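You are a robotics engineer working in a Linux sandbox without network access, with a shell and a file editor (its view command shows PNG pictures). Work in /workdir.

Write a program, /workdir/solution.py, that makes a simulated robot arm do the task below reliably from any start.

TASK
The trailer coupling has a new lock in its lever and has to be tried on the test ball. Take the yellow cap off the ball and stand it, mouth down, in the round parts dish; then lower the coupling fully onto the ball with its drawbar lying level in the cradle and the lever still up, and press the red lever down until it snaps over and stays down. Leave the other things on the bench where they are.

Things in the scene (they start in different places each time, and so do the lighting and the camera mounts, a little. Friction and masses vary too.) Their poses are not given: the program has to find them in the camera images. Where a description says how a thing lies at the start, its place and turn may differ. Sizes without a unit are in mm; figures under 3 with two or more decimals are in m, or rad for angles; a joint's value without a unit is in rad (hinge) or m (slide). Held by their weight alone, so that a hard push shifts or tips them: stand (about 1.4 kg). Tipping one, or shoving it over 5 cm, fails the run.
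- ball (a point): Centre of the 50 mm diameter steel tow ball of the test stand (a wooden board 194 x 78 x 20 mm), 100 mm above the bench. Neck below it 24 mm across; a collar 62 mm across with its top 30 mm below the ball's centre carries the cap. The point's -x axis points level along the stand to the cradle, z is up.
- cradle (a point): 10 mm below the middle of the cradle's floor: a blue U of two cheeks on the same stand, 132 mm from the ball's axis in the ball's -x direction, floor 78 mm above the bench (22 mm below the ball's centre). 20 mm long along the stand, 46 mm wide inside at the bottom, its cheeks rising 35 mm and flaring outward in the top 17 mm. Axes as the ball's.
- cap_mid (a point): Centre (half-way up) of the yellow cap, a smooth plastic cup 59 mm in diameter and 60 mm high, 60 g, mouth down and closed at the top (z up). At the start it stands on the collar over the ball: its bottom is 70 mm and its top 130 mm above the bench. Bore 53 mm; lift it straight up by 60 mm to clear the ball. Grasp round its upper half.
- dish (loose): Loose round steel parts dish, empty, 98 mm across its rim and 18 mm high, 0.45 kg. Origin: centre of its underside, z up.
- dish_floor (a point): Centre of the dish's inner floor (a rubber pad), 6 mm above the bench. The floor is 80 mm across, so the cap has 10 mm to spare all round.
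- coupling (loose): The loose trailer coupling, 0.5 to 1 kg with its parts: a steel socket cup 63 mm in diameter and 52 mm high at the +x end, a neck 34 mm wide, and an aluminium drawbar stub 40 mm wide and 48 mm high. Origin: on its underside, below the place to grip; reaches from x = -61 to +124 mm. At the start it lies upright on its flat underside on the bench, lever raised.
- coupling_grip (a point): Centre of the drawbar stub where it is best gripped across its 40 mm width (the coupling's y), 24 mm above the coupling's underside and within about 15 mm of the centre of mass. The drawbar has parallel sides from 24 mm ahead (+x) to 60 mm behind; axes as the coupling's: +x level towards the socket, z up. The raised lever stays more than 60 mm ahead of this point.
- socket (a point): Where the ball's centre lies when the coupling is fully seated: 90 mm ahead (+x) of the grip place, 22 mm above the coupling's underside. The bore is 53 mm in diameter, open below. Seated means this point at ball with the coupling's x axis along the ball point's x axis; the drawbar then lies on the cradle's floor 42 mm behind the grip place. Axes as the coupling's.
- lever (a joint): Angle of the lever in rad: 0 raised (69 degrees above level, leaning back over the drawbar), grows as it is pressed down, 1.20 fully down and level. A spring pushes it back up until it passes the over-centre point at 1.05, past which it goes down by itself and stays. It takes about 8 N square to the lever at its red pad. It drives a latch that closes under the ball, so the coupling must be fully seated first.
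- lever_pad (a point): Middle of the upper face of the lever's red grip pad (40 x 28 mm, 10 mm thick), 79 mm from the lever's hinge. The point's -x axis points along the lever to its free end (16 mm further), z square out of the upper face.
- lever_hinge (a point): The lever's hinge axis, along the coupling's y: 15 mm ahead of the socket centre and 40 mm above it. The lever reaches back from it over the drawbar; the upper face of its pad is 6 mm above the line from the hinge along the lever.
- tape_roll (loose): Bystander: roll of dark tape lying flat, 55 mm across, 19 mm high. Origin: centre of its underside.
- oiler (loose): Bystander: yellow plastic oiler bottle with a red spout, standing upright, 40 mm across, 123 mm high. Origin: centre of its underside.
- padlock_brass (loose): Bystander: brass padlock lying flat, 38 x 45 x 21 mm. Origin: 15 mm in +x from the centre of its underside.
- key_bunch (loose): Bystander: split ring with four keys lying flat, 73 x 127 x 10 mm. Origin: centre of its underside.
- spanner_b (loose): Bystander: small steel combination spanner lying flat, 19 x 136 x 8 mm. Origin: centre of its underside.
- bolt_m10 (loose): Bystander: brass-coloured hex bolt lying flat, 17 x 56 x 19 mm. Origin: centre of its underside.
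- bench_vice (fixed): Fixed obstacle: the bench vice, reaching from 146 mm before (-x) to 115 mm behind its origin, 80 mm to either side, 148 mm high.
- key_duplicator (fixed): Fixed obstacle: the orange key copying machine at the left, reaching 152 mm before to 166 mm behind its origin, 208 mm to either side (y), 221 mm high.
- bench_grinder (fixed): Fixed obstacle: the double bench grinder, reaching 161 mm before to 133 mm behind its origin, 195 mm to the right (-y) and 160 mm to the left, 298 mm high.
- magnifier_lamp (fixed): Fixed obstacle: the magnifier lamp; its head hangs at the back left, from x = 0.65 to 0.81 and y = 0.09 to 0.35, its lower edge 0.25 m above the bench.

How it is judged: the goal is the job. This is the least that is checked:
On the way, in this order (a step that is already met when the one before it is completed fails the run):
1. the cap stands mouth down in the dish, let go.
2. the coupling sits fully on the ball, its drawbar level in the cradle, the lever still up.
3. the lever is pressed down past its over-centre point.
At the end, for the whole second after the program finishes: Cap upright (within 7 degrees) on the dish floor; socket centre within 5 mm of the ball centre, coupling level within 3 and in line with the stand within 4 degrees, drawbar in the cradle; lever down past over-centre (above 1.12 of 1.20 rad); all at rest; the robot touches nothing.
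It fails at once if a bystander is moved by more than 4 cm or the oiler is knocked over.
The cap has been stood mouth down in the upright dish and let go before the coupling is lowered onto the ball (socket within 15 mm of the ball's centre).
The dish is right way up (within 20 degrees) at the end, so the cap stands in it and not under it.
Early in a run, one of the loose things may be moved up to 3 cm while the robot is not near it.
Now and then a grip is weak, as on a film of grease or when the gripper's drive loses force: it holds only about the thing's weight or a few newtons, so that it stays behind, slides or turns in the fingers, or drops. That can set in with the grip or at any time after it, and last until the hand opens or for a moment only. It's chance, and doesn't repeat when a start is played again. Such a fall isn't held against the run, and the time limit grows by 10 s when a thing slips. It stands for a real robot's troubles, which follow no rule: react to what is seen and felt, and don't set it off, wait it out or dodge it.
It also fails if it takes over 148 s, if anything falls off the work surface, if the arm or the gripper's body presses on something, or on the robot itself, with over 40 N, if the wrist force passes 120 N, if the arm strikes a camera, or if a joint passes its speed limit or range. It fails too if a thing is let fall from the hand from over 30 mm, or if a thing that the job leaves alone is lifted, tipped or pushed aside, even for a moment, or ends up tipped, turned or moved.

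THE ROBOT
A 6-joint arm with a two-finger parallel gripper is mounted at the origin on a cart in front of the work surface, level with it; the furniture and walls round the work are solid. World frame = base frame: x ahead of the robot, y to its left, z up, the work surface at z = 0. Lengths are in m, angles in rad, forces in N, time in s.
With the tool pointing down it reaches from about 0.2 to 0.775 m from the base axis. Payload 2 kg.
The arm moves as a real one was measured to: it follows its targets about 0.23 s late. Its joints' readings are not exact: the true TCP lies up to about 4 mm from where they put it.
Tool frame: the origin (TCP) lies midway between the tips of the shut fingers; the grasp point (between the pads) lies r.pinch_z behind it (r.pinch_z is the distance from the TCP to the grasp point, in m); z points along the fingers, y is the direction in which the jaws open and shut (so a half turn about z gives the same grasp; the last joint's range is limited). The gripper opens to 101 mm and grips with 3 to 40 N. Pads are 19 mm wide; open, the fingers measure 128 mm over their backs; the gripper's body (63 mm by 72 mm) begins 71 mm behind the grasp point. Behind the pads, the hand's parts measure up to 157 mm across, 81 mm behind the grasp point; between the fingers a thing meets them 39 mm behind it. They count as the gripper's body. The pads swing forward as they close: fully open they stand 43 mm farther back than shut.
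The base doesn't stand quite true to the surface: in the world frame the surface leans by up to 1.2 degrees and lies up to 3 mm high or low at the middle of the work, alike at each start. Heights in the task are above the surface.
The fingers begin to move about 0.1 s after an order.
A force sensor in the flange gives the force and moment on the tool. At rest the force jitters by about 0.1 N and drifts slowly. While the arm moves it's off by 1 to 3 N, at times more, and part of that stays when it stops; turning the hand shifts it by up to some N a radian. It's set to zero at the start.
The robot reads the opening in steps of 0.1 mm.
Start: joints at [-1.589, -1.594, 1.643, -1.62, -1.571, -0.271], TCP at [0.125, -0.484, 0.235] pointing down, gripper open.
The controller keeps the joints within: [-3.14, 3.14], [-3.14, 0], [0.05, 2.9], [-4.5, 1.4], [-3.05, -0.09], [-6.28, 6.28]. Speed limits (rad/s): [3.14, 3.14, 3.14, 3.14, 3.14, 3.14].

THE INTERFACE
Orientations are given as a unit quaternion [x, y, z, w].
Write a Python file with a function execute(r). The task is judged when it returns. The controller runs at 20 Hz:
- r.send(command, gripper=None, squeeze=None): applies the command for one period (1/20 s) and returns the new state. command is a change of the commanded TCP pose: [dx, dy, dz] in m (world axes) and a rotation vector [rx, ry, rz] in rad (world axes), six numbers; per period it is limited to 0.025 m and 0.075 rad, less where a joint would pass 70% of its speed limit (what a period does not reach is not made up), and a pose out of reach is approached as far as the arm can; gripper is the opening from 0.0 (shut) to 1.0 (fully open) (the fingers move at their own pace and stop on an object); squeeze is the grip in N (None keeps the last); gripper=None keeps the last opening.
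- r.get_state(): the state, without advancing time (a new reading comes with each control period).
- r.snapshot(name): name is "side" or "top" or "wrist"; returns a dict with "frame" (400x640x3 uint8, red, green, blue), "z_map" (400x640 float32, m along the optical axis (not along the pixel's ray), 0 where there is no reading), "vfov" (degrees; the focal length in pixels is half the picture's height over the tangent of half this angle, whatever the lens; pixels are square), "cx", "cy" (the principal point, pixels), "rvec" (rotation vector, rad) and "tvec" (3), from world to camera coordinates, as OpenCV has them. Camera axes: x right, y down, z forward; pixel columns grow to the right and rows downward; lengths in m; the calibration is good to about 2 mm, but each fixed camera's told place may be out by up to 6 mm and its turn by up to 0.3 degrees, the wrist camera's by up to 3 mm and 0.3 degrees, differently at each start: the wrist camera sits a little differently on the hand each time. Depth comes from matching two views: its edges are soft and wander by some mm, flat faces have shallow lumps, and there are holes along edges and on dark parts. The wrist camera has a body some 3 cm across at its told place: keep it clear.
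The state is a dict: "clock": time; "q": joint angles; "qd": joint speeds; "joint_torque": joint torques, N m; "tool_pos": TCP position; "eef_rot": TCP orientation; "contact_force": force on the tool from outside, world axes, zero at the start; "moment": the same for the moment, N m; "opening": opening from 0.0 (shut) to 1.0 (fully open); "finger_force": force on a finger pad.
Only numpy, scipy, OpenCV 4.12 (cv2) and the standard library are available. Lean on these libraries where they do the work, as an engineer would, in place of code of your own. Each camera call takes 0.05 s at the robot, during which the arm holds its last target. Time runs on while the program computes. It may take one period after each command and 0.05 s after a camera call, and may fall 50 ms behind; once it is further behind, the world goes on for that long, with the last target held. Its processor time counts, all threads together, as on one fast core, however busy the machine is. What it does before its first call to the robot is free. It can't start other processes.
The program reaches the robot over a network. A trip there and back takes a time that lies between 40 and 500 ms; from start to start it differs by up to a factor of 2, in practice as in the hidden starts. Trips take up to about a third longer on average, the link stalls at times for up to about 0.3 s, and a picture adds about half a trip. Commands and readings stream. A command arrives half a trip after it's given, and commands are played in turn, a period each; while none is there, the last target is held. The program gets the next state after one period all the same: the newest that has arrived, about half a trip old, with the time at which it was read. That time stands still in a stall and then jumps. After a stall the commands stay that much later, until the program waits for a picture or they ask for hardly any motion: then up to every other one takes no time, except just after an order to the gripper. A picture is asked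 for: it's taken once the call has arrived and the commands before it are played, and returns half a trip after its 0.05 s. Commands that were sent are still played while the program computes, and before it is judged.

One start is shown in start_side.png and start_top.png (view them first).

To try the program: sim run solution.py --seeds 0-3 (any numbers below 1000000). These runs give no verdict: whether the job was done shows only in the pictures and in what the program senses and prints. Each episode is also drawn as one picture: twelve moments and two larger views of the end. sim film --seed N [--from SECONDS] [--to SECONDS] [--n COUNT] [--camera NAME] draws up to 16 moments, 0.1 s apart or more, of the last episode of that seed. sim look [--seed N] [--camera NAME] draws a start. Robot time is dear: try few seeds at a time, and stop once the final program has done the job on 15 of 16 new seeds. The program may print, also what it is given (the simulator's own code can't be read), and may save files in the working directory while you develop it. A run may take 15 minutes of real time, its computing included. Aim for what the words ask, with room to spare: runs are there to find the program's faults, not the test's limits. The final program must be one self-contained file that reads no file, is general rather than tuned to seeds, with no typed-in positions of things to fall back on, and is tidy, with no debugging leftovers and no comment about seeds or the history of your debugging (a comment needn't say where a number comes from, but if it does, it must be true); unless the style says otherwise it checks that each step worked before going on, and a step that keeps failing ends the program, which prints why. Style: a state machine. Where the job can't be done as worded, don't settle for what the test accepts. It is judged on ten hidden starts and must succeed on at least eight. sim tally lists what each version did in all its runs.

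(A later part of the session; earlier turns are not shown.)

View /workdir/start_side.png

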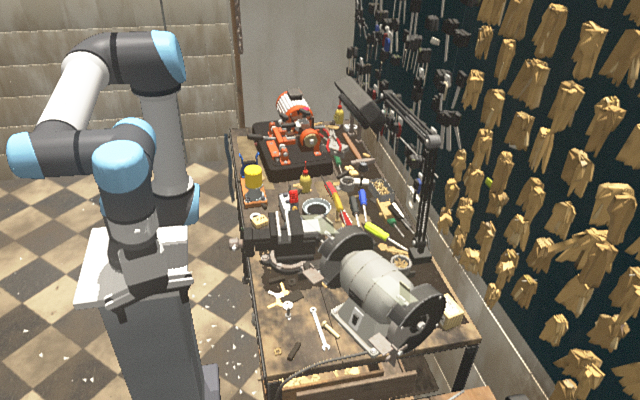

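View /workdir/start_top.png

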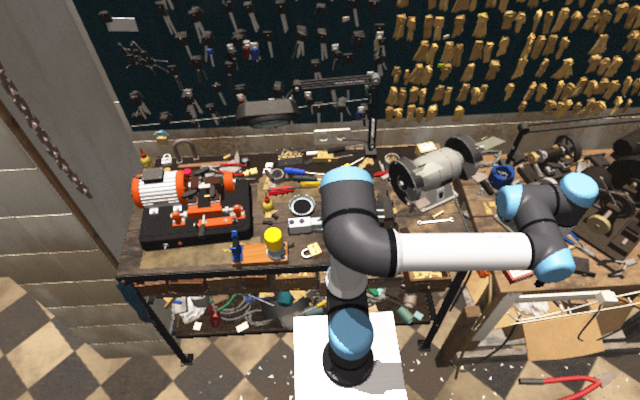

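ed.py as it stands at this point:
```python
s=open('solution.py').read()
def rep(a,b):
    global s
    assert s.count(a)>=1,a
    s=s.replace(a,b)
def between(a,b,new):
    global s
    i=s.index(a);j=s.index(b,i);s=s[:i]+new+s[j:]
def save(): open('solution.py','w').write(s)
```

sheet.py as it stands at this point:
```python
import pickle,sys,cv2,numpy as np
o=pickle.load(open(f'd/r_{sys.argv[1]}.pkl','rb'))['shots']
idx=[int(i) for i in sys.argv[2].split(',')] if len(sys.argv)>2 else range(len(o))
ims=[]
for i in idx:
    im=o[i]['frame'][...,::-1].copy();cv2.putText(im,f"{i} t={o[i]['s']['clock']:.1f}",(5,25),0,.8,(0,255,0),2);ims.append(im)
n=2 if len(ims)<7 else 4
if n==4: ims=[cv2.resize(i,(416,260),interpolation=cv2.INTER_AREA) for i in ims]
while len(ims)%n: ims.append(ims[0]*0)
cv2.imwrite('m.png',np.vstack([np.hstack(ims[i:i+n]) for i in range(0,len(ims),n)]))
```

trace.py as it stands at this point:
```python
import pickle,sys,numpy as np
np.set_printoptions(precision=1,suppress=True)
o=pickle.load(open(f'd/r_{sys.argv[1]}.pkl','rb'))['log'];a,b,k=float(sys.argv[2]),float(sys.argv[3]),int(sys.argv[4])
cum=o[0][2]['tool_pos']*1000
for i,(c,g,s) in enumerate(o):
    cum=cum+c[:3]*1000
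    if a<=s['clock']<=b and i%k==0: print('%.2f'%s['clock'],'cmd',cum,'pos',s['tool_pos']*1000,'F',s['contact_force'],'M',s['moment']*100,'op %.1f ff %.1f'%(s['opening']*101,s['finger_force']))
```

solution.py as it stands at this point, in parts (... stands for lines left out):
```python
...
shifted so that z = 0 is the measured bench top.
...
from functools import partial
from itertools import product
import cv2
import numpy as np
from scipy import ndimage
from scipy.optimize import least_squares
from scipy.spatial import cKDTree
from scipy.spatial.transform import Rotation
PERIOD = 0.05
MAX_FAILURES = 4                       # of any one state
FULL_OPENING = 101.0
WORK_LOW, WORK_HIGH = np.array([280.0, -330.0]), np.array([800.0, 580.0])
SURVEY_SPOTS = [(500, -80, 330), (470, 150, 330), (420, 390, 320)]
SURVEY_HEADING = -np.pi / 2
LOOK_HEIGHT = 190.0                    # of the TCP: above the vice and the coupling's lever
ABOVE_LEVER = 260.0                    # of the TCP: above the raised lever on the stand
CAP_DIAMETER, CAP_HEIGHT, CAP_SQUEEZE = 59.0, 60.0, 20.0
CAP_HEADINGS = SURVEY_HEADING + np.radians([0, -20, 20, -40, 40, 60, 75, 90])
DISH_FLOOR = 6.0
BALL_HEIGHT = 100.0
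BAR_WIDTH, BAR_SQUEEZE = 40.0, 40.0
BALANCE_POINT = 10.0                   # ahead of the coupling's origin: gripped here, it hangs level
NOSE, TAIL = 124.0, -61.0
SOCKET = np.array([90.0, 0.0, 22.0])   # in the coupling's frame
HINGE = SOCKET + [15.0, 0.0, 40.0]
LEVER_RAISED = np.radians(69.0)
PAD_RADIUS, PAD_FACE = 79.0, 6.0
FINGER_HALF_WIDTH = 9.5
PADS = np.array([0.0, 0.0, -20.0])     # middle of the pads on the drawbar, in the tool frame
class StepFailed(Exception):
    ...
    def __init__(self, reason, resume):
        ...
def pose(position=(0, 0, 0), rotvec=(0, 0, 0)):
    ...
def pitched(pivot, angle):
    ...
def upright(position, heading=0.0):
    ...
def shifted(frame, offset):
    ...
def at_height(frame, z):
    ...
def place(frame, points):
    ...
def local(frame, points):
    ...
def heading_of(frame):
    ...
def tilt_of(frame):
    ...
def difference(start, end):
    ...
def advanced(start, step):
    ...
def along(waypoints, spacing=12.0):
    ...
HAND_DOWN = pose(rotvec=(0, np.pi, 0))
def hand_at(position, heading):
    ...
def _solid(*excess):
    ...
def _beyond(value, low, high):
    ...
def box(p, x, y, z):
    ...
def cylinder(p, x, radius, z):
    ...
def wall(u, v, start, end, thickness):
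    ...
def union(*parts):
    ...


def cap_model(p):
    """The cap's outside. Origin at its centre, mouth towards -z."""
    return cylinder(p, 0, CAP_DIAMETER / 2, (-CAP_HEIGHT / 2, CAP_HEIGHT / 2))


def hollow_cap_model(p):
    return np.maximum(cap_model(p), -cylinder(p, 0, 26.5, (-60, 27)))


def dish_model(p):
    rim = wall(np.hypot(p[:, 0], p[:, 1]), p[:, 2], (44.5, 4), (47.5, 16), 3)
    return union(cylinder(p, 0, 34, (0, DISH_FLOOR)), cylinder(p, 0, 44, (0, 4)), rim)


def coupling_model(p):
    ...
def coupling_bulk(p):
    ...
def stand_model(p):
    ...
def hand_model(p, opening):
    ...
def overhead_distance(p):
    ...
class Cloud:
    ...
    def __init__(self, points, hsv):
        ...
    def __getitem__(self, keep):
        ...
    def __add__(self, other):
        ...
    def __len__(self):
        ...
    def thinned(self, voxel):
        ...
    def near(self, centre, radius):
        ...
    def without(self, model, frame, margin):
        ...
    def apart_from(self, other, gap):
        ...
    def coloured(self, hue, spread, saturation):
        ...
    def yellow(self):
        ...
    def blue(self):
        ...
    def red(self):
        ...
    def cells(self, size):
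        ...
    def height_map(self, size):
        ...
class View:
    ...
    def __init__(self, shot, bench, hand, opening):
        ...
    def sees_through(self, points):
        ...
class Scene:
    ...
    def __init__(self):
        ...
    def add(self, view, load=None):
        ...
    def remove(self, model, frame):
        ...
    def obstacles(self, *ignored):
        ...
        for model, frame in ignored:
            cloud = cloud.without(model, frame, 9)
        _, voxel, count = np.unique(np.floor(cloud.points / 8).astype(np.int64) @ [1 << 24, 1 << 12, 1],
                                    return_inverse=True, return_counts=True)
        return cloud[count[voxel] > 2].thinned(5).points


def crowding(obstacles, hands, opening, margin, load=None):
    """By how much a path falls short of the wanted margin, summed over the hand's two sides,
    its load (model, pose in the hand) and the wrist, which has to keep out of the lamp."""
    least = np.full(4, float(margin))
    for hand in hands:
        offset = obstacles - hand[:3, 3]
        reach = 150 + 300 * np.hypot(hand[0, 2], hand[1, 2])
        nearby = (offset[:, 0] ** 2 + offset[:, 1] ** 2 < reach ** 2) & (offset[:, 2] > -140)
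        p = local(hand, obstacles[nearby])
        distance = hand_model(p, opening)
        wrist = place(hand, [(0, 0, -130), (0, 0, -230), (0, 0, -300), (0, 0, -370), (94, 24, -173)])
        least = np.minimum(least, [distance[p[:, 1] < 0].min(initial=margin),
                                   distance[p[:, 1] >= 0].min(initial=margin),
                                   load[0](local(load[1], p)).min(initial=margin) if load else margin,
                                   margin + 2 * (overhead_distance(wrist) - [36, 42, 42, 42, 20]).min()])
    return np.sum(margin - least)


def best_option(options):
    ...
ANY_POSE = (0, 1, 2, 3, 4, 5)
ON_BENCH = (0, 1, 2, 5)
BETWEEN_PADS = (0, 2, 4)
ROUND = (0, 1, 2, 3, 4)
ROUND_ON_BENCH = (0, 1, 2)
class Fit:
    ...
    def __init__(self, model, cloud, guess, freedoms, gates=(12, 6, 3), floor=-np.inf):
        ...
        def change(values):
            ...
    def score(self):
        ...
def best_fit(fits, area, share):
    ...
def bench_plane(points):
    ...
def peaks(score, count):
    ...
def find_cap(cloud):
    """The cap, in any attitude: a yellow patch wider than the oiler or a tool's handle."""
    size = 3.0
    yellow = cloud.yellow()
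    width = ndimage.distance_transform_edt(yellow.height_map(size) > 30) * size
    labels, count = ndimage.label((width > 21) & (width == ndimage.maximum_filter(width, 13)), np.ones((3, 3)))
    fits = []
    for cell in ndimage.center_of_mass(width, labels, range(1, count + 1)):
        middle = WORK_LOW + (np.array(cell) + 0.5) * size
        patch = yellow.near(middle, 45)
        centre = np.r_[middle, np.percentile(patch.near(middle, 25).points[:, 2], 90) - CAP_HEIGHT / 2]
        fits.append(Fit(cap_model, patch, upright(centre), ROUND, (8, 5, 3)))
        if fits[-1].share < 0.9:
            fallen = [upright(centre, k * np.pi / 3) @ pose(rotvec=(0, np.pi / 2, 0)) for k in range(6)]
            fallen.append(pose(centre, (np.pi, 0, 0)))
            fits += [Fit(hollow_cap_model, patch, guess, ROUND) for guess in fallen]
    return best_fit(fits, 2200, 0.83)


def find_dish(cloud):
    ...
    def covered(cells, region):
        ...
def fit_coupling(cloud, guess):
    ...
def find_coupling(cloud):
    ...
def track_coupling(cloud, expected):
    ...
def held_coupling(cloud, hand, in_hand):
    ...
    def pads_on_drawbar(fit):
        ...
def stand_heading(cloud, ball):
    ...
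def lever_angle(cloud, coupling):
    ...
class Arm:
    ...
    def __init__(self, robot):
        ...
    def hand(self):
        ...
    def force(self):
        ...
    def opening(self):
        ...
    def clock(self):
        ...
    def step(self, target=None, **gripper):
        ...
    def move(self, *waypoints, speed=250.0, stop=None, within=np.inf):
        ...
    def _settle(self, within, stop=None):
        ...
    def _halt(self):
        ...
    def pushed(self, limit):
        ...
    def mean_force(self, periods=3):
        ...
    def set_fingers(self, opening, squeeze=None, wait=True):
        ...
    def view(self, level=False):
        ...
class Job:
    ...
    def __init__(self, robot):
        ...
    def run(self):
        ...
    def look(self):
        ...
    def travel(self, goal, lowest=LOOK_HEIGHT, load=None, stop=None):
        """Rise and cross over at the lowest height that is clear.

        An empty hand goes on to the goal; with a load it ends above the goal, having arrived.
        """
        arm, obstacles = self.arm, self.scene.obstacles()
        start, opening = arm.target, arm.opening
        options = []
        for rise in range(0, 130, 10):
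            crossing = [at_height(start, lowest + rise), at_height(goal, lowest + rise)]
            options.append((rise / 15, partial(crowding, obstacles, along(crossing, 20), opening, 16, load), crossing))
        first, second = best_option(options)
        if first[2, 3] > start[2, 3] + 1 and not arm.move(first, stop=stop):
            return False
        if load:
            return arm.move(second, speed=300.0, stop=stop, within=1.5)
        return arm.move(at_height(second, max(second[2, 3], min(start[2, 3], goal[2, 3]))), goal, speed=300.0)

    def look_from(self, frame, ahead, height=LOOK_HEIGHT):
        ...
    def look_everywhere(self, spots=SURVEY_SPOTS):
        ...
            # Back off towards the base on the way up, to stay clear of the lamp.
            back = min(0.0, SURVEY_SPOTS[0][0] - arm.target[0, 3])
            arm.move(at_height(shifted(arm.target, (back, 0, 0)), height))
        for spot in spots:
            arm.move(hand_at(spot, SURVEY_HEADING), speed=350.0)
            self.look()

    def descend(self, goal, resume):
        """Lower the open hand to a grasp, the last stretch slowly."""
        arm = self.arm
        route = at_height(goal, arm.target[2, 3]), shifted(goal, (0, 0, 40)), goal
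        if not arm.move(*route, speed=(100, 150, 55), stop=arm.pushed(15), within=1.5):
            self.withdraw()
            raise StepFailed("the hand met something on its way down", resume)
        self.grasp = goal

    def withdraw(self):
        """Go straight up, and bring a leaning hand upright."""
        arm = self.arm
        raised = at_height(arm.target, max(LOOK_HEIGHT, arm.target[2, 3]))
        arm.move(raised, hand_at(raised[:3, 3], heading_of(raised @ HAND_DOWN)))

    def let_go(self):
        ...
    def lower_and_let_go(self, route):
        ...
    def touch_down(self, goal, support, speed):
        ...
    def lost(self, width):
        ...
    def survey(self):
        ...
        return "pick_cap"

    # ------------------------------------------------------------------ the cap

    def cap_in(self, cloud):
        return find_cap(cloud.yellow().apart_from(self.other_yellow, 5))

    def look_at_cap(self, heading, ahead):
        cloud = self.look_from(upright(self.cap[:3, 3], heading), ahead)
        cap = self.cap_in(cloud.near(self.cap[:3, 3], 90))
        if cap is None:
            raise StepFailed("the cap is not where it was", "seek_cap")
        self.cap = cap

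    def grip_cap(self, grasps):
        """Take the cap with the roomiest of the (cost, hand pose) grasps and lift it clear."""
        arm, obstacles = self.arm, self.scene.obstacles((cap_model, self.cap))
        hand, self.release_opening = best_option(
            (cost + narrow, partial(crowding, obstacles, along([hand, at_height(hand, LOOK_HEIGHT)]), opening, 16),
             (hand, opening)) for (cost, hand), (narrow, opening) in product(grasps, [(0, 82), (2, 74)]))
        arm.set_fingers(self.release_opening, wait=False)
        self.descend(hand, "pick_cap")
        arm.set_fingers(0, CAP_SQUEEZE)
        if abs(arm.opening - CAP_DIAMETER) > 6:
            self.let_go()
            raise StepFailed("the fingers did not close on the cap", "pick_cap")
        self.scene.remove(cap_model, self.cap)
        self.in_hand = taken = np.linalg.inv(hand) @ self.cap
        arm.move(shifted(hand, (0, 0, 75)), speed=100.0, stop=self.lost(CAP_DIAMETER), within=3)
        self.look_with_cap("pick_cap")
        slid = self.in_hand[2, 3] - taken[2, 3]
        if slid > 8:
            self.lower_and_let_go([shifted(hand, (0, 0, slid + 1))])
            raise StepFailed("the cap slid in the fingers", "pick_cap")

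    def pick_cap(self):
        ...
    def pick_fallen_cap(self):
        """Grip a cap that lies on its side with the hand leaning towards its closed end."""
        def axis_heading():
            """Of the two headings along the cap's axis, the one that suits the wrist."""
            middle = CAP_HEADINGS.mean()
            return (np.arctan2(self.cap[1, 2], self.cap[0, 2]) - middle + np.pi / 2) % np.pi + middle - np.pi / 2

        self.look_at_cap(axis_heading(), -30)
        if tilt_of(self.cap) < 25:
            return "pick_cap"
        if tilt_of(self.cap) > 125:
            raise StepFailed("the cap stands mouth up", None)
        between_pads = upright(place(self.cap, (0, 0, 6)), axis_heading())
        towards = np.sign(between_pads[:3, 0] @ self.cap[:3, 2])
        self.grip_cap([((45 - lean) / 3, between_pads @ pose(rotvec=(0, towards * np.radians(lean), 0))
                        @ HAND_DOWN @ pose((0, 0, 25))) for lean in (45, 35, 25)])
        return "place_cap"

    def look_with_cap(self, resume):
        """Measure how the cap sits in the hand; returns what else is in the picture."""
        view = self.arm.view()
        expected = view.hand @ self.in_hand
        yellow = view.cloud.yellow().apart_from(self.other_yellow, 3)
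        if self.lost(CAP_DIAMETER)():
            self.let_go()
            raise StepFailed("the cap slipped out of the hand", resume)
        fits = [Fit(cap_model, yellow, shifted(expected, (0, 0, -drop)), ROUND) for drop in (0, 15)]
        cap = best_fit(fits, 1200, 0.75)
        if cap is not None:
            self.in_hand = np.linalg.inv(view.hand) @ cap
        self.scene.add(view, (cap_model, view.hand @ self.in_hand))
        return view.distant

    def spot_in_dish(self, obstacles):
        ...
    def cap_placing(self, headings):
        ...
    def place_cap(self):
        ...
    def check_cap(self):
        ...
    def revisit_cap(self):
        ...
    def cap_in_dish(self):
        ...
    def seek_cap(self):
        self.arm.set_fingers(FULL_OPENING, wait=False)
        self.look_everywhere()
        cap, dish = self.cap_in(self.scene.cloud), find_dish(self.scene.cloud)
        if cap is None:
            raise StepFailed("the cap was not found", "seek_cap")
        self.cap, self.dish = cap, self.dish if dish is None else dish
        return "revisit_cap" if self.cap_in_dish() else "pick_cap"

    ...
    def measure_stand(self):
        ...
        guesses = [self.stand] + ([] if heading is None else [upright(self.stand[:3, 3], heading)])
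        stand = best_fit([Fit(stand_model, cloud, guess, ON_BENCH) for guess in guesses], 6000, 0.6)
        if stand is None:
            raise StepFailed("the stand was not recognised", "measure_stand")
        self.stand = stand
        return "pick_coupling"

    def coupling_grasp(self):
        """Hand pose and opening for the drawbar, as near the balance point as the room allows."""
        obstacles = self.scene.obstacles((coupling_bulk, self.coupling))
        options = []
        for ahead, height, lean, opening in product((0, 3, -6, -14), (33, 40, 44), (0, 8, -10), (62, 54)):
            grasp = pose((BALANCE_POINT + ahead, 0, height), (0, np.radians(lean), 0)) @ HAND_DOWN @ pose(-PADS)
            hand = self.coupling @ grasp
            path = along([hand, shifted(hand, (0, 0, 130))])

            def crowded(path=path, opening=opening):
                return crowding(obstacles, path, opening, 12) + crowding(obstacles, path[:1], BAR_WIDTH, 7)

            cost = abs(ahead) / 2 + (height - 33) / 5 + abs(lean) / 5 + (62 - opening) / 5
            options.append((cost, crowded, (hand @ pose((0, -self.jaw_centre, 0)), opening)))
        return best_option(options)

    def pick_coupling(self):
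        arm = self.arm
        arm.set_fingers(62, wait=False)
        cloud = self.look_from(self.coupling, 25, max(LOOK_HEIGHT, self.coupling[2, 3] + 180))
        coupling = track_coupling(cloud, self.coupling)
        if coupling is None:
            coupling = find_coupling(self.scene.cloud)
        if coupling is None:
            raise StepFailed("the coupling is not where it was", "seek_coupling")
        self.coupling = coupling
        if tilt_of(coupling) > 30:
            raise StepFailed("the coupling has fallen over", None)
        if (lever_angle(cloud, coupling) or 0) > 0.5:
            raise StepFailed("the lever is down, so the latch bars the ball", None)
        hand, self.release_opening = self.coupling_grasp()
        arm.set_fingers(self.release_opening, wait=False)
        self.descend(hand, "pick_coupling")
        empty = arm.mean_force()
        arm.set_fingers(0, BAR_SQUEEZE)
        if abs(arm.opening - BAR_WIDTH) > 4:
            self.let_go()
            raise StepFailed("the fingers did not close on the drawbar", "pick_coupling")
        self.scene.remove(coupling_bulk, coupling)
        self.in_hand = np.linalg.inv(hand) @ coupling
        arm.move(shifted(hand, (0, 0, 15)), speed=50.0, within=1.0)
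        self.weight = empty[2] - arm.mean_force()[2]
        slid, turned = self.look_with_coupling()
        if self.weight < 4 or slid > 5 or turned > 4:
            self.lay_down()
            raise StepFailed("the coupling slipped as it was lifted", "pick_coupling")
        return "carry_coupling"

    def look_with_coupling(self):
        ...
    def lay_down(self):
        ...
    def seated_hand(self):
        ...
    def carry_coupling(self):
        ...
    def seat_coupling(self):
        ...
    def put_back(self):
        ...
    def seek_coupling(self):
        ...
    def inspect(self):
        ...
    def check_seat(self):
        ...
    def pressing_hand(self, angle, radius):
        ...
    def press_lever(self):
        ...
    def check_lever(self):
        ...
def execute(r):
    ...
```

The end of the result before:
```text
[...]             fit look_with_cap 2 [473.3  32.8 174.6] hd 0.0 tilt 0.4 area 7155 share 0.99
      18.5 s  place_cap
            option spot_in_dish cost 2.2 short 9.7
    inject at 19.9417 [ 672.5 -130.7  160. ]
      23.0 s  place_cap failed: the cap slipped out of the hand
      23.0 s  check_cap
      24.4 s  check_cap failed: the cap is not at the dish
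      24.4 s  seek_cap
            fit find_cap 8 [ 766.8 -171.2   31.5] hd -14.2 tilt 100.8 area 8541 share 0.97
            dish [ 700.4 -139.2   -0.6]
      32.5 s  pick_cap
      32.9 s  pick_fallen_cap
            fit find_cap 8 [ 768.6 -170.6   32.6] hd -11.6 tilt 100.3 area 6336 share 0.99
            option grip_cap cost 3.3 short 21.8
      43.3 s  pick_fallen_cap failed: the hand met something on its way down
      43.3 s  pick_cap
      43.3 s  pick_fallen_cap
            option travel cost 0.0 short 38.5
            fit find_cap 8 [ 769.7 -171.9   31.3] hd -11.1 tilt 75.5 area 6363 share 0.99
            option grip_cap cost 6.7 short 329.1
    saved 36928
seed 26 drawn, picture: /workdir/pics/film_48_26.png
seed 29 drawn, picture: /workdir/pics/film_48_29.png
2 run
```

```bash
cd /workdir; python3 - <<'E'
from ed import *
between("    def descend(","    def withdraw",'''    def descend(self, goal, obstacles, resume):
        """Lower the open hand to a grasp: the last stretch slowly, and all of it if room is short."""
        arm = self.arm
        shortfall = crowding(obstacles, along([goal, at_height(goal, arm.target[2, 3])]), self.release_opening, 2)
        if shortfall > 20:
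            raise StepFailed("there is no room for the hand", None)
        arm.set_fingers(self.release_opening, wait=False)
        route = at_height(goal, arm.target[2, 3]), shifted(goal, (0, 0, 40)), goal
        speeds = (100, 40, 20) if shortfall else (100, 150, 55)
        if not arm.move(*route, speed=speeds, stop=arm.pushed(15), within=1.5):
            self.withdraw()
            raise StepFailed("the hand met something on its way down", resume)
        self.grasp = goal

''')
rep('''        arm.set_fingers(self.release_opening, wait=False)
        self.descend(hand, "pick_cap")''','''        self.descend(hand, obstacles, "pick_cap")''')
rep('''        hand, self.release_opening = self.coupling_grasp()
        arm.set_fingers(self.release_opening, wait=False)
        self.descend(hand, "pick_coupling")''','''        obstacles = self.scene.obstacles((coupling_bulk, coupling))
        hand, self.release_opening = self.coupling_grasp(obstacles)
        self.descend(hand, obstacles, "pick_coupling")''')
rep("def coupling_grasp(self):","def coupling_grasp(self, obstacles):")
rep("        obstacles = self.scene.obstacles((coupling_bulk, self.coupling))\n","")
rep('''        self.look_at_cap(axis_heading(), -30)
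''','''        if self.cap[0, 3] > WORK_HIGH[0] - 80:
            raise StepFailed("the cap has rolled to the back wall", None)
        self.look_at_cap(axis_heading(), -30)
''')
save()
E
sed -i 's/k=int(goal\[0,3\]\*7)%22+6/k=int(goal[0,3]*7)%5+11/' x.txt
python3 dev.py x.txt; sim run devrun.py --seeds 3,4,7,13 > o.txt; grep -v -E "^  *(side|lever|dish|seat err|fit (track|held|meas|find_cou))" o.txt | cut -c1-170
```

```text
seed 3: stopped at 37.15 s: the arm or the gripper's body pressed on something with over 40 N (gripper body on magnifier_lamp_c0) (37.15 s, 1.52 s of it while the program
  peaks (forces smoothed over 0.04 s; joint_speed as a share of its limit): {'wrist_N': 41.61, 'joint_speed': 0.36}
  printed:
       0.0 s  survey
            fit find_cap 9 [488.7  38.3 100. ] hd 0.0 tilt 0.4 area 5625 share 0.94
      10.1 s  pick_cap
            fit find_cap 1 [488.5  36.7 100.6] hd -0.0 tilt 0.4 area 3780 share 0.96
            fit look_with_cap 2 [488.7  38.3 174.7] hd 0.0 tilt 0.4 area 6921 share 0.99
      20.2 s  place_cap
            option cap_placing cost 4.0 short 0.0
    inject at 21.0917 [530.2  66.4 160.9]
      25.6 s  place_cap failed: the cap dropped on the way
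      25.6 s  seek_cap
            fit find_cap 8 [697.4 154.3  40.4] hd 128.1 tilt 61.3 area 7983 share 0.99
      34.8 s  pick_cap
      35.1 s  pick_fallen_cap
            option travel cost 6.0 short 134.3
    saved 34474
seed 4: stopped at 56.95 s: the arm or the gripper's body pressed on something with over 40 N (gripper body on key_duplicator_c20) (56.95 s, 2.18 s of it while the progra
  peaks (forces smoothed over 0.04 s; joint_speed as a share of its limit): {'wrist_N': 40.91, 'joint_speed': 0.42}
  printed:
       0.0 s  survey
            fit find_cap 1 [386.1 228.8 100.2] hd -0.0 tilt 0.2 area 5949 share 0.94
      10.3 s  pick_cap
            fit find_cap 1 [386.2 226.8 100.5] hd 0.0 tilt 0.2 area 3744 share 0.96
            fit look_with_cap 2 [386.3 227.7 174.2] hd -0.0 tilt 0.4 area 7479 share 1.00
      20.1 s  place_cap
            option spot_in_dish cost 0.0 short 0.4
            option cap_placing cost 3.2 short 0.0
    inject at 20.7333 [457.  191.4 161. ]
      25.2 s  place_cap failed: the cap dropped on the way
      25.2 s  seek_cap
            fit find_cap 8 [477.7 253.6  31. ] hd -76.6 tilt 91.6 area 6894 share 0.98
      34.7 s  pick_cap
      35.1 s  pick_fallen_cap
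            fit find_cap 8 [476.8 251.6  28.2] hd -35.0 tilt 90.5 area 8028 share 1.00
            option grip_cap cost 8.7 short 31.6
      46.5 s  pick_fallen_cap failed: the hand met something on its way down
      46.5 s  pick_cap
      46.6 s  pick_fallen_cap
            fit find_cap 8 [476.7 251.8  28.2] hd -48.8 tilt 90.6 area 7848 share 1.00
            option grip_cap cost 6.7 short 34.2
    saved 34262
seed 7: ran (62.63 s, 1.84 s of it while the program computed)
  peaks (forces smoothed over 0.04 s; joint_speed as a share of its limit): {'wrist_N': 7.26, 'joint_speed': 0.4}
  printed:
       0.0 s  survey
            fit find_cap 1 [374.6 227.5 101.1] hd 0.0 tilt 0.3 area 7182 share 0.96
       9.9 s  pick_cap
            fit find_cap 1 [373.8 225.8 101.7] hd 0.0 tilt 0.2 area 5112 share 0.98
            fit look_with_cap 2 [373.1 227.  175.4] hd 0.0 tilt 0.2 area 5958 share 0.99
      19.3 s  place_cap
            option cap_placing cost 4.0 short 0.0
    inject at 20.1917 [470.4 187.5 161.5]
      24.5 s  place_cap failed: the cap dropped on the way
      24.5 s  seek_cap
      33.7 s  seek_cap failed: the cap was not found
      33.7 s  seek_cap
      42.7 s  seek_cap failed: the cap was not found
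      42.7 s  seek_cap
      51.9 s  seek_cap failed: the cap was not found
      51.9 s  seek_cap
      61.0 s  seek_cap failed: the cap was not found
    Gave up in seek_cap: the cap was not found.
    saved 34406
seed 13: ran (59.03 s, 2.0 s of it while the program computed)
  peaks (forces smoothed over 0.04 s; joint_speed as a share of its limit): {'wrist_N': 7.42, 'joint_speed': 0.44}
  printed:
       0.0 s  survey
            fit find_cap 9 [374.1 232.  100. ] hd -0.0 tilt 0.7 area 6210 share 0.93
       9.3 s  pick_cap
            fit find_cap 1 [374.6 229.4 101.2] hd -0.0 tilt 0.9 area 4770 share 0.99
            fit look_with_cap 2 [376.2 230.3 175.4] hd -0.0 tilt 0.3 area 5733 share 0.98
      18.4 s  place_cap
            option cap_placing cost 3.2 short 1.8
    inject at 19.1667 [464.  177.5 161.3]
      23.4 s  place_cap failed: the cap dropped on the way
      23.4 s  seek_cap
      32.1 s  seek_cap failed: the cap was not found
      32.1 s  seek_cap
      40.4 s  seek_cap failed: the cap was not found
      40.4 s  seek_cap
      48.8 s  seek_cap failed: the cap was not found
      48.8 s  seek_cap
      57.3 s  seek_cap failed: the cap was not found
    Gave up in seek_cap: the cap was not found.
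    saved 36283
seed 3 drawn, picture: /workdir/pics/film_52_3.png
seed 4 drawn, picture: /workdir/pics/film_52_4.png
seed 7 drawn, picture: /workdir/pics/film_52_7.png
seed 13 drawn, picture: /workdir/pics/film_52_13.png
4 run
```

```bash
cd /workdir; python3 sheet.py 34406 6,7; cp m.png m2.png; python3 sheet.py 36283 6,7; cp m.png m3.png;python3 sheet.py 34262 7,8;  python3 -c "
import cv2,numpy as np
cv2.imwrite('m.png',np.vstack([cv2.imread(f) for f in ('m2.png','m3.png','m.png')]))"; python3 trace.py 34262 38 45 8; sim film --seed 7 --from 20 --to 26 --n 12 --camera top
```

View /workdir/m.png

```text
38.63 cmd [473.9 257.2 186.8] pos [467.1 283.8 186.5] F [ 4.4  3.4 -0. ] M [ 12. -11.   6.] op 82.0 ff 0.0
39.04 cmd [476.3 248.5 174.8] pos [467.9 280.1 186.2] F [3.5 2.7 1. ] M [ 14.  -11.8   7.1] op 74.0 ff 0.0
39.43 cmd [476.5 248.4 158.8] pos [473.1 256.7 184.9] F [ 3.3  3.2 -0.4] M [66.2  8.3 10.5] op 74.0 ff 0.0
39.82 cmd [476.6 248.3 142.8] pos [476.1 248.9 175.5] F [ 3.7  4.3 -0.1] M [80.5 14.6 12.5] op 74.0 ff 0.0
40.19 cmd [476.8 248.2 126.8] pos [476.5 248.4 161. ] F [ 3.6  3.7 -0.7] M [81.4 15.  13.2] op 74.0 ff 0.0
40.61 cmd [477.  248.  110.8] pos [476.6 248.3 144.9] F [4.3 3.6 0.1] M [79.6 15.2 12. ] op 74.0 ff 0.0
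41.02 cmd [477.2 247.9  94.8] pos [476.8 248.2 128.6] F [ 3.4  3.6 -0. ] M [81.6 15.2 12.4] op 74.0 ff 0.0
41.42 cmd [477.3 247.8  78.8] pos [477.  248.1 113. ] F [ 3.8  3.4 -0.1] M [80.5 17.4 13.2] op 74.0 ff 0.0
41.82 cmd [477.5 247.7  62.8] pos [477.2 248.   97. ] F [ 4.2  4.4 -0.6] M [80.7 14.9 13. ] op 74.0 ff 0.0
42.24 cmd [477.7 247.6  46.8] pos [477.4 247.8  80. ] F [4.6 2.9 0.1] M [79.5 16.4 12.9] op 74.0 ff 0.0
42.64 cmd [477.8 247.5  36.6] pos [477.5 247.7  64. ] F [4.3 2.9 0.4] M [79.8 14.4 11.5] op 74.0 ff 0.0
43.03 cmd [477.9 247.5  28.6] pos [477.7 247.6  48.4] F [ 3.7  3.5 -0.3] M [80.3 16.4 13.3] op 74.0 ff 0.0
43.42 cmd [478.  247.4  20.6] pos [477.8 247.5  37.6] F [ 3.5  3.5 -0. ] M [80.4 15.7 12.6] op 74.0 ff 0.0
43.84 cmd [478.1 247.3  12.6] pos [477.9 247.5  29.2] F [ 4.6  3.2 -0.5] M [80.9 15.  13.9] op 74.0 ff 0.0
44.22 cmd [478.2 247.3   4.6] pos [478.  247.4  21.7] F [ 3.9  3.3 -0.7] M [80.4 16.1 12.4] op 74.0 ff 0.0
44.58 cmd [478.2 247.3   2.3] pos [478.1 247.4  14.5] F [4.3 3.7 0.4] M [79.8 15.3 12.2] op 74.0 ff 0.0
picture: /workdir/pics/part_2_7.png
```

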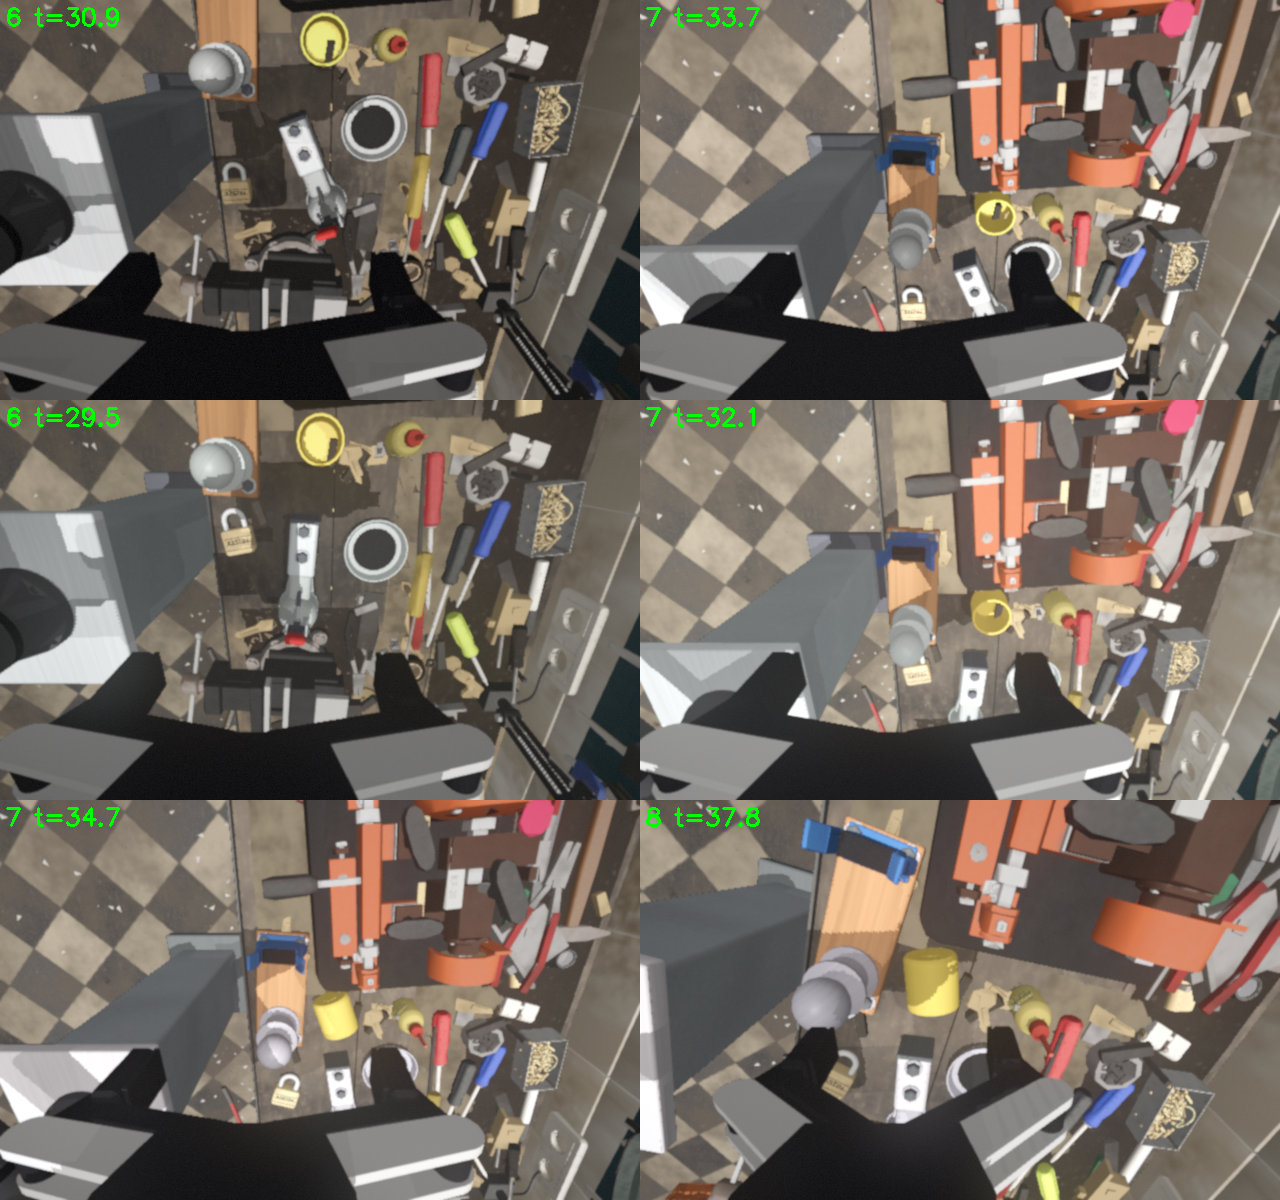

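```bash
cd /workdir; python3 - <<'E'
from ed import *
between("def hollow_cap_model","def dish_model","")
between("        if fits[-1].share < 0.9:\n            fallen","    return best_fit(fits, 2200","")
rep("The cap, in any attitude: a yellow","The standing cap: a yellow")
rep("    return best_fit(fits, 2200, 0.83)","    return best_fit([fit for fit in fits if tilt_of(fit.pose) < 25], 2200, 0.83)")
between("    def look_at_cap(","    def look_with_cap",'''    def cap_grasp(self, obstacles):
        """Hand pose and opening with the most room round the cap."""
        options = []
        for heading, (narrow, opening) in product(CAP_HEADINGS, [(0, 82), (2, 74)]):
            hand = hand_at(self.cap[:3, 3] - [0, 0, 14], heading)
            path = along([hand, at_height(hand, LOOK_HEIGHT)])
            options.append((3 * abs(heading - SURVEY_HEADING) + narrow,
                            partial(crowding, obstacles, path, opening, 16), (hand, opening)))
        return best_option(options)

    def pick_cap(self):
        arm = self.arm
        arm.set_fingers(82, wait=False)
        cloud = self.look_from(upright(self.cap[:3, 3], SURVEY_HEADING), 25)
        cap = self.cap_in(cloud.near(self.cap[:3, 3], 90))
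        if cap is None:
            raise StepFailed("the cap is not where it was", "seek_cap")
        self.cap = cap
        if cap[2, 3] > BALL_HEIGHT - 10:
            self.stand[:2, 3] = cap[:2, 3]
        obstacles = self.scene.obstacles((cap_model, cap))
        hand, self.release_opening = self.cap_grasp(obstacles)
        self.descend(hand, obstacles, "pick_cap")
        arm.set_fingers(0, CAP_SQUEEZE)
        if abs(arm.opening - CAP_DIAMETER) > 6:
            self.let_go()
            raise StepFailed("the fingers did not close on the cap", "pick_cap")
        self.scene.remove(cap_model, cap)
        self.in_hand = taken = np.linalg.inv(hand) @ upright(cap[:3, 3])
        arm.move(shifted(hand, (0, 0, 75)), speed=100.0, stop=self.lost(CAP_DIAMETER), within=3)
        self.look_with_cap("pick_cap")
        slid = self.in_hand[2, 3] - taken[2, 3]
        if slid > 8:
            self.lower_and_let_go([shifted(hand, (0, 0, slid + 1))])
            raise StepFailed("the cap slid in the fingers", "pick_cap")
        self.jaw_centre = np.clip(self.in_hand[1, 3], -4, 4)
        return "place_cap"

''')
rep('raise StepFailed("the cap was not found", "seek_cap")','raise StepFailed("the cap was not found standing mouth down", "seek_cap")')
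rep('''def crowding(''','''def headroom(hand):
    """Gap between the wrist or its camera and the lamp or the back wall."""
    centres = place(hand, [(0, 0, -130), (0, 0, -230), (0, 0, -300), (0, 0, -370), (94, 24, -173)])
    return (overhead_distance(centres) - [36, 42, 42, 42, 20]).min()


def crowding(''')
rep("        wrist = place(hand, [(0, 0, -130), (0, 0, -230), (0, 0, -300), (0, 0, -370), (94, 24, -173)])\n","")
rep("2 * (overhead_distance(wrist) - [36, 42, 42, 42, 20]).min()","2 * headroom(hand)")
rep('''        start, opening = arm.target, arm.opening
''','''        start, opening = arm.target, arm.opening
        if headroom(at_height(goal, lowest)) < -25:
            raise StepFailed("the place is too near the lamp or the wall", None)
''')
save()
E
sed -e 's/WHAT=cap_model/WHAT=coupling_bulk/; s/return o(c,gripper=0,squeeze=3)/return o(c,gripper=.46)/; s/if n\[0\]==k+5 and WHAT is cap_model/if n[0]==k+5/; s/k=int(goal\[0,3\]\*7)%5+11/k=int(goal[0,3]*7)%26+2/' x.txt > y.txt
python3 dev.py y.txt; sim run devrun.py --seeds 30-33 > o.txt; grep -E "^seed .*:|peaks|failed|Gave|done|saved|_coupling [0-9]|inject|Error|line|lever [0-9N]" o.txt | cut -c1-170
```

```text
seed 30: ran (108.08 s, 5.35 s of it while the program computed)
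  peaks (forces smoothed over 0.04 s; joint_speed as a share of its limit): {'wrist_N': 8.13, 'joint_speed': 0.43}
            fit find_coupling 4 [457.5 157.1  -1.3] hd -103.6 tilt 0.7 area 11061 share 0.81
            fit track_coupling 1 [456.7 155.1  -0.4] hd -102.9 tilt 0.5 area 12141 share 0.95
            lever 0.09312993311850537
            fit held_coupling 1 [456.3 155.   -1.1] hd -102.9 tilt 0.6 area 8847 share 0.96
      46.4 s  pick_coupling failed: the coupling slipped as it was lifted
            fit track_coupling 1 [455.4 155.   -0.3] hd -102.5 tilt 0.5 area 12141 share 0.94
            lever 0.09509143312639479
            fit held_coupling 1 [455.4 155.3  -1.1] hd -102.5 tilt 0.6 area 8757 share 0.96
      56.5 s  pick_coupling failed: the coupling slipped as it was lifted
            fit track_coupling 1 [454.1 155.4  -0.5] hd -102.2 tilt 0.4 area 12276 share 0.95
            lever 0.08985715311228426
            fit held_coupling 1 [453.6 155.5  13. ] hd -102.2 tilt 0.8 area 8064 share 0.95
    inject at 65.8917 [404.1 239.  162.7]
      70.3 s  carry_coupling failed: the coupling slipped out of the hand
            fit find_coupling 4 [423.1 258.7  10.6] hd -30.6 tilt 2.2 area 10836 share 0.64
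            fit track_coupling 3 [384.8 288.5  63.3] hd -96.4 tilt 8.2 area 2385 share 0.57
      79.3 s  seek_coupling failed: the coupling was not found upright
            fit find_coupling 4 [423.2 258.7  10.5] hd -30.4 tilt 2.2 area 11313 share 0.61
            fit track_coupling 3 [382.3 289.6  64.3] hd -96.3 tilt 4.4 area 2349 share 0.55
      88.2 s  seek_coupling failed: the coupling was not found upright
            fit find_coupling 4 [422.7 259.2  10.8] hd -30.4 tilt 2.2 area 12078 share 0.62
            fit track_coupling 3 [381.9 289.9  65.3] hd -96.2 tilt 2.8 area 2502 share 0.57
      96.9 s  seek_coupling failed: the coupling was not found upright
            fit find_coupling 4 [423.1 259.2  10.9] hd -30.5 tilt 2.3 area 11781 share 0.59
            fit track_coupling 3 [380.5 290.1  64.9] hd -95.8 tilt 2.5 area 2484 share 0.56
     105.9 s  seek_coupling failed: the coupling was not found upright
    Gave up in seek_coupling: the coupling was not found upright.
    saved 36830
seed 31: ran (122.53 s, 3.74 s of it while the program computed)
  peaks (forces smoothed over 0.04 s; joint_speed as a share of its limit): {'wrist_N': 11.48, 'joint_speed': 0.42}
            fit find_coupling 4 [515.  139.6   0.1] hd -78.7 tilt 0.5 area 10521 share 0.86
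            fit track_coupling 1 [514.5 138.   -0.3] hd -78.2 tilt 0.6 area 12294 share 0.95
            lever 0.09487886471498763
            fit held_coupling 1 [514.4 139.   -1. ] hd -78.1 tilt 0.7 area 8523 share 0.98
      54.4 s  pick_coupling failed: the coupling slipped as it was lifted
            fit track_coupling 1 [514.6 137.6  -0.2] hd -77.8 tilt 0.8 area 11988 share 0.93
            lever 0.09840806232625776
            fit held_coupling 1 [513.7 139.3  13.1] hd -77.8 tilt 0.9 area 7299 share 0.97
    inject at 65.8167 [410.8 253.8 157.5]
      70.4 s  carry_coupling failed: the coupling slipped out of the hand
            fit find_coupling 4 [462.7 247.2  14.5] hd -44.8 tilt 8.7 area 10683 share 0.84
            fit track_coupling 1 [462.  248.5  14.1] hd -44.9 tilt 8.7 area 11493 share 0.93
            lever 0.13558779412907485
            fit held_coupling 1 [460.4 249.3  27.3] hd -44.9 tilt 9.0 area 7731 share 0.98
            fit held_coupling 1 [384.9 297.7 142.7] hd -89.2 tilt 0.1 area 7083 share 0.97
            fit track_coupling 1 [385.4 296.9  79.5] hd -88.9 tilt 0.7 area 10206 share 0.90
            lever 0.07879318777701338
            fit track_coupling 3 [385.9 296.3  79.4] hd -89.2 tilt 0.9 area 6777 share 0.85
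            lever 1.2025533053980986
     120.8 s  done: cap in the dish, coupling seated, lever down
    saved 34005
seed 32: ran (108.66 s, 3.84 s of it while the program computed)
  peaks (forces smoothed over 0.04 s; joint_speed as a share of its limit): {'wrist_N': 12.09, 'joint_speed': 0.23}
            fit find_coupling 4 [383.  342.    0.7] hd -90.2 tilt 0.6 area 9765 share 0.88
            fit track_coupling 1 [383.3 341.6   1.3] hd -90.4 tilt 0.6 area 10890 share 0.93
            lever 0.09644495464480007
            fit held_coupling 1 [382.7 341.9  14.5] hd -90.4 tilt 0.6 area 8730 share 0.94
    inject at 52.3333 [464.1 242.5 162.9]
      57.4 s  carry_coupling failed: the coupling slipped out of the hand
            fit find_coupling 4 [475.6 204.3   0.2] hd -83.3 tilt 1.2 area 11160 share 0.88
            fit track_coupling 1 [476.6 202.8   0.4] hd -83.1 tilt 0.4 area 11907 share 0.93
            lever 0.09962170144263838
            fit held_coupling 1 [475.8 204.3  13.7] hd -83.1 tilt 0.7 area 7326 share 0.98
            fit held_coupling 1 [568.7 136.7 151. ] hd -88.5 tilt 0.1 area 7416 share 0.98
            fit track_coupling 1 [568.5 134.7  77.7] hd -88.5 tilt 0.4 area 11754 share 0.94
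            lever 0.07715409486380276
            fit track_coupling 1 [568.8 134.4  77.7] hd -88.5 tilt 0.5 area 7470 share 0.90
            lever 1.2016975255505076
     106.9 s  done: cap in the dish, coupling seated, lever down
    saved 33707
seed 33: ran (103.72 s, 5.19 s of it while the program computed)
  peaks (forces smoothed over 0.04 s; joint_speed as a share of its limit): {'wrist_N': 9.45, 'joint_speed': 0.45}
            fit find_coupling 4 [503.3 104.4  -0.6] hd -100.5 tilt 0.7 area 11115 share 0.86
            fit track_coupling 1 [503.4 102.5  -0.9] hd -101.2 tilt 0.4 area 11619 share 0.94
            lever 0.09971322305372898
            fit held_coupling 1 [503.5 103.   -1.7] hd -101.2 tilt 0.5 area 7533 share 0.93
      45.1 s  pick_coupling failed: the coupling slipped as it was lifted
            fit track_coupling 1 [503.2 102.7  -0.8] hd -101.4 tilt 0.4 area 11628 share 0.95
            lever 0.09294342876550887
            fit held_coupling 1 [503.  103.2  -1.8] hd -101.4 tilt 0.5 area 7533 share 0.95
      54.6 s  pick_coupling failed: the coupling slipped as it was lifted
            fit track_coupling 1 [502.2 102.1  -0.9] hd -101.0 tilt 0.6 area 11601 share 0.94
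            lever 0.09806297013221443
            fit held_coupling 1 [501.7 103.4  11.9] hd -101.0 tilt 0.5 area 7938 share 0.95
    inject at 63.7833 [499.   94.2 156.5]
      68.5 s  carry_coupling failed: the coupling slipped out of the hand
            fit find_coupling 4 [566.3 104.5   8.2] hd -106.8 tilt 26.0 area 9657 share 0.62
            fit track_coupling 3 [392.9 291.9  65.9] hd -98.5 tilt 4.1 area 2322 share 0.59
      76.5 s  seek_coupling failed: the coupling was not found upright
            fit find_coupling 4 [565.9 105.4   7.8] hd -107.4 tilt 25.4 area 10242 share 0.60
            fit track_coupling 3 [395.3 292.3  65. ] hd -98.7 tilt 6.5 area 2232 share 0.56
      84.9 s  seek_coupling failed: the coupling was not found upright
            fit find_coupling 4 [565.5 105.3   7.9] hd -107.9 tilt 25.3 area 10476 share 0.58
            fit track_coupling 3 [391.3 293.2  65.8] hd -98.2 tilt 2.3 area 2313 share 0.55
      93.3 s  seek_coupling failed: the coupling was not found upright
            fit find_coupling 4 [565.5 105.4   7.9] hd -108.1 tilt 25.0 area 10710 share 0.58
            fit track_coupling 3 [392.2 294.1  65.6] hd -98.9 tilt 3.4 area 2304 share 0.56
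     101.6 s  seek_coupling failed: the coupling was not found upright
    Gave up in seek_coupling: the coupling was not found upright.
    saved 31671
seed 30 drawn, picture: /workdir/pics/film_56_30.png
seed 31 drawn, picture: /workdir/pics/film_56_31.png
seed 32 drawn, picture: /workdir/pics/film_56_32.png
seed 33 drawn, picture: /workdir/pics/film_56_33.png
```

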